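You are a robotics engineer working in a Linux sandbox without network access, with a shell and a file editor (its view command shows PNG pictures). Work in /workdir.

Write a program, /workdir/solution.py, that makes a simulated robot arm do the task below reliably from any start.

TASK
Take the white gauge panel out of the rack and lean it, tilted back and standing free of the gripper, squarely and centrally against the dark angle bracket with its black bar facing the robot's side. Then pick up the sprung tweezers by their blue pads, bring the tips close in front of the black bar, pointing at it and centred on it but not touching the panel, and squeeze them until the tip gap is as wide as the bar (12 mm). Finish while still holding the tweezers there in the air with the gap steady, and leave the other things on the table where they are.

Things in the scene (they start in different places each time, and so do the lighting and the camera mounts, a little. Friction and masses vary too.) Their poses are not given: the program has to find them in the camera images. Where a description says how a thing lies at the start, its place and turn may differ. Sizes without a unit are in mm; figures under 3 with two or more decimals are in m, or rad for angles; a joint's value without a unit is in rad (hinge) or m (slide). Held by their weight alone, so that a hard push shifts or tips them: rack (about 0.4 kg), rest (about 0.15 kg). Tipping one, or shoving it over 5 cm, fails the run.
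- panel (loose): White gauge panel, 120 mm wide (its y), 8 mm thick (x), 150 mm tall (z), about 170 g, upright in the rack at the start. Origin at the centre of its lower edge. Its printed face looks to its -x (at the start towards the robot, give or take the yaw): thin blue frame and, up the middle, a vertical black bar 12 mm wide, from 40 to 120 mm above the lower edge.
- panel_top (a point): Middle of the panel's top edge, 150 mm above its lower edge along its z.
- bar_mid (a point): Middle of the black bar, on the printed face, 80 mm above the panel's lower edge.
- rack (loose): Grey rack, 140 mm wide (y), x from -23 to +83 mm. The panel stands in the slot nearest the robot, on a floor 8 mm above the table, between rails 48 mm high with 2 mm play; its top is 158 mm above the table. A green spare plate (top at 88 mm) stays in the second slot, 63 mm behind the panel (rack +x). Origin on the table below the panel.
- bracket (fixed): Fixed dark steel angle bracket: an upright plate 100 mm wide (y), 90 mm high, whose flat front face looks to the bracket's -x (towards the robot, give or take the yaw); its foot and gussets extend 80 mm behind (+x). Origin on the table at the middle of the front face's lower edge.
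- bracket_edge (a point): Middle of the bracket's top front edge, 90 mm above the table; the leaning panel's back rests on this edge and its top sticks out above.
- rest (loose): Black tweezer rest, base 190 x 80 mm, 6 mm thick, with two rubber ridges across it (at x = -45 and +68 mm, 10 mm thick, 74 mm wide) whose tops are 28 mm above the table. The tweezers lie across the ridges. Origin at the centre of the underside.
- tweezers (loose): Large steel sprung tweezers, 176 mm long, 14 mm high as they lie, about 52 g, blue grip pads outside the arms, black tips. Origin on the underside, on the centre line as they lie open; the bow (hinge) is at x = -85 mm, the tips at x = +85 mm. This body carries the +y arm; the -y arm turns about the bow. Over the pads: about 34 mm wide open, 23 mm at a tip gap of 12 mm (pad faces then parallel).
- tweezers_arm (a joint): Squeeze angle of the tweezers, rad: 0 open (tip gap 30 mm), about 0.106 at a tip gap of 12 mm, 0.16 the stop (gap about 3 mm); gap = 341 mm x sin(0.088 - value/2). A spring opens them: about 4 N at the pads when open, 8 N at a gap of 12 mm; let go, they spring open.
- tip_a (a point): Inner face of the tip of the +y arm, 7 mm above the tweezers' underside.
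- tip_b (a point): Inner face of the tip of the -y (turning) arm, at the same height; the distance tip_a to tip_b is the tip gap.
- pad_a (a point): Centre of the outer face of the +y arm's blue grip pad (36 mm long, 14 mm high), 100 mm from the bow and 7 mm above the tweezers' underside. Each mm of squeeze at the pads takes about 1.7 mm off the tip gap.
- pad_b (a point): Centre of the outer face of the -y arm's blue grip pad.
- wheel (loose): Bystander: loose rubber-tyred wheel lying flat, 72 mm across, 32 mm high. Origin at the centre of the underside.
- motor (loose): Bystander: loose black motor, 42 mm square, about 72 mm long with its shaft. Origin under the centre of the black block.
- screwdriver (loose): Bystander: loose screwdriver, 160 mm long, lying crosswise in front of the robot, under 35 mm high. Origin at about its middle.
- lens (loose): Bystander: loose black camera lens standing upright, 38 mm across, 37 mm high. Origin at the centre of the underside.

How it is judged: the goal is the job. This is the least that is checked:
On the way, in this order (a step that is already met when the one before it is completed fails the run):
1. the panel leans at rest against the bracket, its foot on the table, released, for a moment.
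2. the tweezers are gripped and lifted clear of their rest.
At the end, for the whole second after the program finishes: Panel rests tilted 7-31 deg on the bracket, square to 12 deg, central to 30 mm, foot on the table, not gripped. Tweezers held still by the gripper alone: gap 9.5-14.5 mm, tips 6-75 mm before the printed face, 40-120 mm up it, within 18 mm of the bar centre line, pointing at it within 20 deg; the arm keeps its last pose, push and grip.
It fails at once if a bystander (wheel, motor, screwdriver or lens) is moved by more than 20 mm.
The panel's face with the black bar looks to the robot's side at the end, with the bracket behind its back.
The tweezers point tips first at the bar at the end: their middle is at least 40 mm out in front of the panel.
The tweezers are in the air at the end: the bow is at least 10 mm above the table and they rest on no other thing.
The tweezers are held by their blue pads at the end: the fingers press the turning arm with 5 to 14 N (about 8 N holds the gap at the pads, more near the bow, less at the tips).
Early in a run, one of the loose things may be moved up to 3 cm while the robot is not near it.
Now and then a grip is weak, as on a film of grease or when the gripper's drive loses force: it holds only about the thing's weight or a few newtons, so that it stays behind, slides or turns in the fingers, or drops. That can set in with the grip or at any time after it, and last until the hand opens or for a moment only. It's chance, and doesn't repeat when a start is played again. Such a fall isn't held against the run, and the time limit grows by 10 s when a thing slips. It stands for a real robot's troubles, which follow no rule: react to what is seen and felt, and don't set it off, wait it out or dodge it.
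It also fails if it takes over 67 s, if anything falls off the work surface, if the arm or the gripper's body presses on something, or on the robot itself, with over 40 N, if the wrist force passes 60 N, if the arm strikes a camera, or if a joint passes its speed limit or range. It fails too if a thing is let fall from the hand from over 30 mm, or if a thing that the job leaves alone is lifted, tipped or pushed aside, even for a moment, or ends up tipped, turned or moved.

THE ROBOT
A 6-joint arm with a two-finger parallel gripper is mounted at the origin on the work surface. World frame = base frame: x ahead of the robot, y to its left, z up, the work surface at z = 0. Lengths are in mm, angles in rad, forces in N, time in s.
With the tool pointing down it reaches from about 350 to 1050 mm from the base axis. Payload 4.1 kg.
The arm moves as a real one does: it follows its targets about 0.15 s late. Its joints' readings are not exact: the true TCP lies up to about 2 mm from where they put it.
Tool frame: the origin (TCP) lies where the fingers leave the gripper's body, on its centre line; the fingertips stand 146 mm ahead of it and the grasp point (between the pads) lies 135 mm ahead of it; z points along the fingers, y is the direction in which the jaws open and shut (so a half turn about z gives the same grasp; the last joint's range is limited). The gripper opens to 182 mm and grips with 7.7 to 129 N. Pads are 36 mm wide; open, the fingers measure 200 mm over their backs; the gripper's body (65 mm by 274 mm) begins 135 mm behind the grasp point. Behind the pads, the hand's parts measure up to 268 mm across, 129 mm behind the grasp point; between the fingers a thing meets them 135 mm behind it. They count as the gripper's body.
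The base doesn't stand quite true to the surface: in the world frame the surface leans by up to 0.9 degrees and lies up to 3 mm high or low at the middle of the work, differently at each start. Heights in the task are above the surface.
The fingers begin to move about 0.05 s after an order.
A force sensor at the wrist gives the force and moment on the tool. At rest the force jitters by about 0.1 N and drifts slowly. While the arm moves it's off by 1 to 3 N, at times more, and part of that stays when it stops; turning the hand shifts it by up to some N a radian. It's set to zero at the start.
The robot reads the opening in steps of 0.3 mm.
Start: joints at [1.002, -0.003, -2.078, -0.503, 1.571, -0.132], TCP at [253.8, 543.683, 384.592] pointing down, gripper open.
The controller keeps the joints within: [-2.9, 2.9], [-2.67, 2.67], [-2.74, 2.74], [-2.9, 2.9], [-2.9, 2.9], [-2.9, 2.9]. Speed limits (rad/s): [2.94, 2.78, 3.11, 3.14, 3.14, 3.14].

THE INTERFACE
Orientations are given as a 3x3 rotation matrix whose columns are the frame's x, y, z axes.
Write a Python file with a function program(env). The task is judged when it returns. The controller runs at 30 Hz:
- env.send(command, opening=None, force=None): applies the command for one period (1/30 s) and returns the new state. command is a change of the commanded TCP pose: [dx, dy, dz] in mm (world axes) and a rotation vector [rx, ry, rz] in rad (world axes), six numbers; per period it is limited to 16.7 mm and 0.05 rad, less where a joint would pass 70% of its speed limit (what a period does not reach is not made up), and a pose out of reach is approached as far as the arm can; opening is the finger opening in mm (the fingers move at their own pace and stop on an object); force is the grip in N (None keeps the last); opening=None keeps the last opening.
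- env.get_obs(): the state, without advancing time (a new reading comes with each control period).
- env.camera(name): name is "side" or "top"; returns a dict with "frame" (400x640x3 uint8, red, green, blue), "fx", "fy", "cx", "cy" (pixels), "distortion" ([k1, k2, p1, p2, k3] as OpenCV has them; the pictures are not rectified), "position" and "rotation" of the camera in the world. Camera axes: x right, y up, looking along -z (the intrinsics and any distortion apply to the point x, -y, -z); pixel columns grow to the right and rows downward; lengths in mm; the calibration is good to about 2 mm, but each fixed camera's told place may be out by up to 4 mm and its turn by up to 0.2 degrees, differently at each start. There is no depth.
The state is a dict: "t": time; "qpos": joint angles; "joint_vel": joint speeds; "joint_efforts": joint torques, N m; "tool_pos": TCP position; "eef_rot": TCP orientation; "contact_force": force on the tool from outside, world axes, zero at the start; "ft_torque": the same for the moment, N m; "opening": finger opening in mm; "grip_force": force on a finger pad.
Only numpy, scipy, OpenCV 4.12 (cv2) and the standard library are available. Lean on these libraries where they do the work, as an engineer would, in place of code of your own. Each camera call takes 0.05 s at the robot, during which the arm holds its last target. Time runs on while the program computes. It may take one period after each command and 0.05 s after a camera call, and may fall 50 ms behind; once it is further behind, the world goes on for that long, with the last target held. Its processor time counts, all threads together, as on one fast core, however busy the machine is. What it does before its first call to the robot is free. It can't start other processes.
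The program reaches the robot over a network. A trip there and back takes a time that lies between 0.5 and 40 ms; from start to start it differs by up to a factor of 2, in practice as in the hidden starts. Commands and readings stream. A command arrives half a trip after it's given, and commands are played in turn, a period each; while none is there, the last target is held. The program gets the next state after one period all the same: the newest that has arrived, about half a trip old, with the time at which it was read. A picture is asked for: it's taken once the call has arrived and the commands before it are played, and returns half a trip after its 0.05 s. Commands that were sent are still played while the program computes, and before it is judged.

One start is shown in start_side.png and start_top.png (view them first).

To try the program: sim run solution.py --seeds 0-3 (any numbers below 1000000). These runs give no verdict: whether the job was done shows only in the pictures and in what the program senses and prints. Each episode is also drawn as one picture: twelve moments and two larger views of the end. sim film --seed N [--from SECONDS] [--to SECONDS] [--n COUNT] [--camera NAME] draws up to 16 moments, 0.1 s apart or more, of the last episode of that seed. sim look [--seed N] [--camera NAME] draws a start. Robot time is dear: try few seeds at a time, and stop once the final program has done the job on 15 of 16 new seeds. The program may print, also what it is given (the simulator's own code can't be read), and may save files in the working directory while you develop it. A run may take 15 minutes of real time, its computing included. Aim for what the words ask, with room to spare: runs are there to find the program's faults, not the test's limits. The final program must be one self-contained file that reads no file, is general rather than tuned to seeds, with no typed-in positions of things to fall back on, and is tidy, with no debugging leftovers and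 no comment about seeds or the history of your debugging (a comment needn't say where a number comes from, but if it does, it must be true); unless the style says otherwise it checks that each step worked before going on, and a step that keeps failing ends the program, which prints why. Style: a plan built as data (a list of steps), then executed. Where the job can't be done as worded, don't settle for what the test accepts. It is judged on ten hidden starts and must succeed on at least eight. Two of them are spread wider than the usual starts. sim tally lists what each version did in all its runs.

View /workdir/start_side.png

View /workdir/start_top.png

```bash
cd /workdir; ls -la; sim --help; sim run --help; sim look --help; sim film --help; nproc; python3 -V
```

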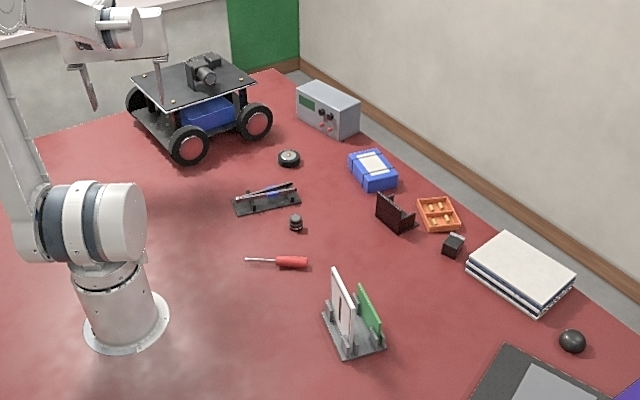

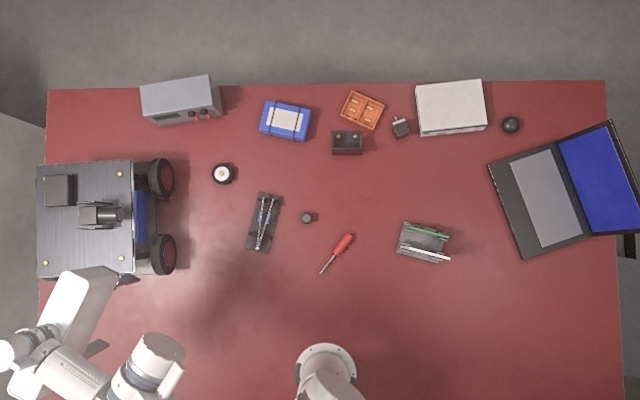

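```text
total 672
drwxr-xr-x  3 agent agent   4096 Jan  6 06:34 .
drwxr-xr-x 23 root  root    4096 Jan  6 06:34 ..
drwxr-xr-x  2 agent agent   4096 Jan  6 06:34 pics
-rw-r--r--  1 agent agent 354207 Jan  1  1970 start_side.png
-rw-r--r--  1 agent agent 318266 Jan  1  1970 start_top.png
usage: sim [-h] {run,look,film,tally} ...

positional arguments:
  {run,look,film,tally}

options:
  -h, --help            show this help message and exit
usage: sim run [-h] [--seeds SEEDS] [--film] program

positional arguments:
  program

options:
  -h, --help     show this help message and exit
  --seeds SEEDS
  --film
usage: sim look [-h] [--seed SEED] [--camera CAMERA]

options:
  -h, --help       show this help message and exit
  --seed SEED
  --camera CAMERA
usage: sim film [-h] [--seed SEED] [--from START] [--to STOP] [--n N]
                [--camera CAMERA]

options:
  -h, --help       show this help message and exit
  --seed SEED
  --from START
  --to STOP
  --n N
  --camera CAMERA
4
Python 3.13.15
```

```bash
cd /workdir; ls pics; for s in 1 2; do sim look --seed $s; done; sim look --seed 1 --camera top; ls pics; cat > grab.py <<'E'
import numpy as np, pickle, time
def program(env):
    o=env.get_obs()
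    d={'obs':o}
    for n in('side','top'):
        d[n]=[env.camera(n) for _ in range(3)]
    pickle.dump(d,open('data/start_%d.pkl'%(time.time()*1000),'wb'))
    print(o)
    for n in('side','top'): print({k:v for k,v in d[n][0].items() if k!='frame'})
E
mkdir -p data; sim run grab.py --seeds 0-1; ls data pics
```

```text
picture: /workdir/pics/look_1.png
picture: /workdir/pics/look_2.png
picture: /workdir/pics/look_3.png
look_1.png
look_2.png
look_3.png
seed 0: ran (1.67 s)
  peaks (forces smoothed over 0.04 s; joint_speed as a share of its limit): {'wrist_N': 0.03, 'joint_speed': 0.0}
  printed:
    {'t': 0.0, 'qpos': array([ 1.00250049, -0.00295112, -2.07835127, -0.50316365,  1.5708021 ,
           -0.13150374]), 'joint_vel': array([ 6.38650026e-04, -2.29077251e-04, -1.00850559e-03,  4.24306139e-05,
           -1.24502857e-03,  7.28023412e-05]), 'joint_efforts': array([-6.78659449e-02, -2.88216661e+01,  2.85409605e+01, -6.45896840e+00,
           -1.26778914e-02,  6.04395694e-03]), 'tool_pos': array([253.65485791, 543.45613933, 383.86212414]), 'eef_rot': array([[ 4.23034372e-01,  9.06113300e-01, -7.79962618e-04],
           [ 9.06112512e-01, -4.23035046e-01, -1.21069593e-03],
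           [-1.42697920e-03, -1.94567896e-04, -9.99998963e-01]]), 'contact_force': array([0., 0., 0.]), 'ft_torque': array([-2.77024004e-05, -3.89781624e-04,  2.35782958e-04]), 'grip_force': 0.0, 'opening': 182.04000000000002}
    {'fx': 547.5743867281794, 'fy': 547.5743867281794, 'cx': 317.27735662433446, 'cy': 205.95665871183698, 'distortion': array([-0.06485612,  0.        ,  0.        ,  0.        ,  0.        ]), 'position': array([ -91.55649783, -932.33917853,  970.38714371]), 'rotation': array([[ 0.82198639,  0.34796519, -0.45084211],
           [-0.56949966,  0.50627811, -0.64757441],
           [ 0.00291814,  0.78905178,  0.61431977]])}
    {'fx': 389.7115465062562, 'fy': 389.7115465062562, 'cx': 325.9395078160549, 'cy': 203.6182557245132, 'distortion': array([-0.01806703,  0.        ,  0.        ,  0.        ,  0.        ]), 'position': array([ 459.22994587,  -38.90271339, 1254.74472467]), 'rotation': array([[-0.0059353 ,  0.99791793, -0.06422282],
           [-0.99996444, -0.00630774, -0.00559794],
           [-0.00599139,  0.06418731,  0.99791988]])}
seed 1: ran (1.68 s)
  peaks (forces smoothed over 0.04 s; joint_speed as a share of its limit): {'wrist_N': 0.02, 'joint_speed': 0.0}
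  printed:
    {'t': 0.0, 'qpos': array([ 1.0025079 , -0.00295783, -2.07835781, -0.50316532,  1.57080529,
           -0.13149917]), 'joint_vel': array([-0.00021741,  0.00021104, -0.0009456 , -0.00032629,  0.00124638,
            0.00052215]), 'joint_efforts': array([-3.63450537e-01, -2.82874946e+01,  2.87526637e+01, -6.48621951e+00,
           -8.35028479e-03,  1.37976541e-02]), 'tool_pos': array([253.64894288, 543.4560682 , 383.86258742]), 'eef_rot': array([[ 4.23031792e-01,  9.06114503e-01, -7.81652185e-04],
           [ 9.06113720e-01, -4.23032468e-01, -1.20743475e-03],
           [-1.42473839e-03, -1.97482482e-04, -9.99998966e-01]]), 'contact_force': array([0., 0., 0.]), 'ft_torque': array([0.00451779, 0.00301169, 0.00170235]), 'grip_force': 0.0, 'opening': 182.04000000000002}
    {'fx': 547.5743867281794, 'fy': 547.5743867281794, 'cx': 317.27735662433446, 'cy': 205.95665871183698, 'distortion': array([-0.06485612,  0.        ,  0.        ,  0.        ,  0.        ]), 'position': array([ -79.95429162, -908.85344389,  997.50766491]), 'rotation': array([[ 0.80872404,  0.39152924, -0.43894223],
           [-0.58739227,  0.49879026, -0.63732142],
           [-0.03058986,  0.77324843,  0.63336493]])}
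    {'fx': 389.7115465062562, 'fy': 389.7115465062562, 'cx': 325.9395078160549, 'cy': 203.6182557245132, 'distortion': array([-0.01806703,  0.        ,  0.        ,  0.        ,  0.        ]), 'position': array([ 459.71810772,  -17.5600678 , 1275.59858821]), 'rotation': array([[-2.02246627e-02,  9.97879729e-01, -6.18628236e-02],
           [-9.99795438e-01, -2.01727549e-02,  1.46359775e-03],
           [ 2.12550943e-04,  6.18797696e-02,  9.98083588e-01]])}
2 run
data:
start_1799217309407.pkl
start_1799217309895.pkl

pics:
look_1.png
look_2.png
look_3.png
```

```bash
cd /workdir; sim run grab.py --seeds 2-15 | grep -v '^ ' ; ls data; cat > mont.py <<'E'
import pickle,glob,cv2,numpy as np
F=sorted(glob.glob('data/start_*'))
D=[pickle.load(open(f,'rb')) for f in F]
for n in('top','side'):
  for k in range(2):
    ims=[d[n][0]['frame'][...,::-1] for d in D[k*8:k*8+8]]+[np.zeros((400,640,3),np.uint8)]
    cv2.imwrite(f'pics/m_{n}{k}.png',np.vstack([np.hstack(ims[i*3:i*3+3]) for i in range(3)]))
for d in D: print(d['side'][0]['position'].round(),d['top'][0]['position'].round(), np.std(d['top'][0]['frame'].astype(float)-d['top'][1]['frame']))
E
python3 mont.py
```

View /workdir/pics/m_top0.png

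View /workdir/pics/m_side0.png

```text
seed 2: ran (1.65 s)
seed 3: ran (1.67 s)
seed 4: ran (1.68 s)
seed 5: ran (1.66 s)
seed 6: ran (1.66 s)
seed 7: ran (1.65 s)
seed 8: ran (1.67 s)
seed 9: ran (1.69 s)
seed 10: ran (1.67 s)
seed 11: ran (1.65 s)
seed 12: ran (1.67 s)
seed 13: ran (1.65 s)
seed 14: ran (1.68 s)
seed 15: ran (1.67 s)
14 run
start_1799217309407.pkl
start_1799217309895.pkl
start_1799217322192.pkl
start_1799217323084.pkl
start_1799217323109.pkl
start_1799217323256.pkl
start_1799217325635.pkl
start_1799217326651.pkl
start_1799217326697.pkl
start_1799217327218.pkl
start_1799217329216.pkl
start_1799217330187.pkl
start_1799217330416.pkl
start_1799217330709.pkl
start_1799217331904.pkl
start_1799217332699.pkl
[ -80. -909.  998.] [ 460.  -18. 1276.] 2.174486292836611
[ -92. -932.  970.] [ 459.  -39. 1255.] 2.27124574567431
[ -99. -917.  999.] [ 450.  -14. 1277.] 2.2027592658020954
[-108. -926.  981.] [ 453.  -22. 1265.] 2.2191075993640488
[-127. -906.  959.] [ 448.  -23. 1276.] 2.272664065022992
[ -68. -933. 1014.] [ 456.  -28. 1283.] 2.182693152594187
[ -80. -928.  993.] [ 494.  -36. 1270.] 2.1355463677836624
[-117. -942.  980.] [ 432.  -42. 1259.] 2.1919074325135934
[ -71. -920. 1016.] [ 481.   -7. 1269.] 2.272114985208028
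[ -68. -903. 1008.] [ 465.  -13. 1278.] 2.220990242170364
[ -64. -913. 1015.] [ 493.  -34. 1287.] 2.1750462667189625
[ -92. -921. 1014.] [ 443.  -20. 1281.] 2.204292687007154
[-118. -899. 1007.] [ 451.   -2. 1268.] 2.2622185474310115
[ -97. -922. 1006.] [ 488.  -27. 1280.] 2.199875493928423
[-107. -922.  994.] [ 465.  -13. 1271.] 2.2826825306124263
[-100. -925.  990.] [ 446.  -28. 1276.] 2.2032801999390115
```

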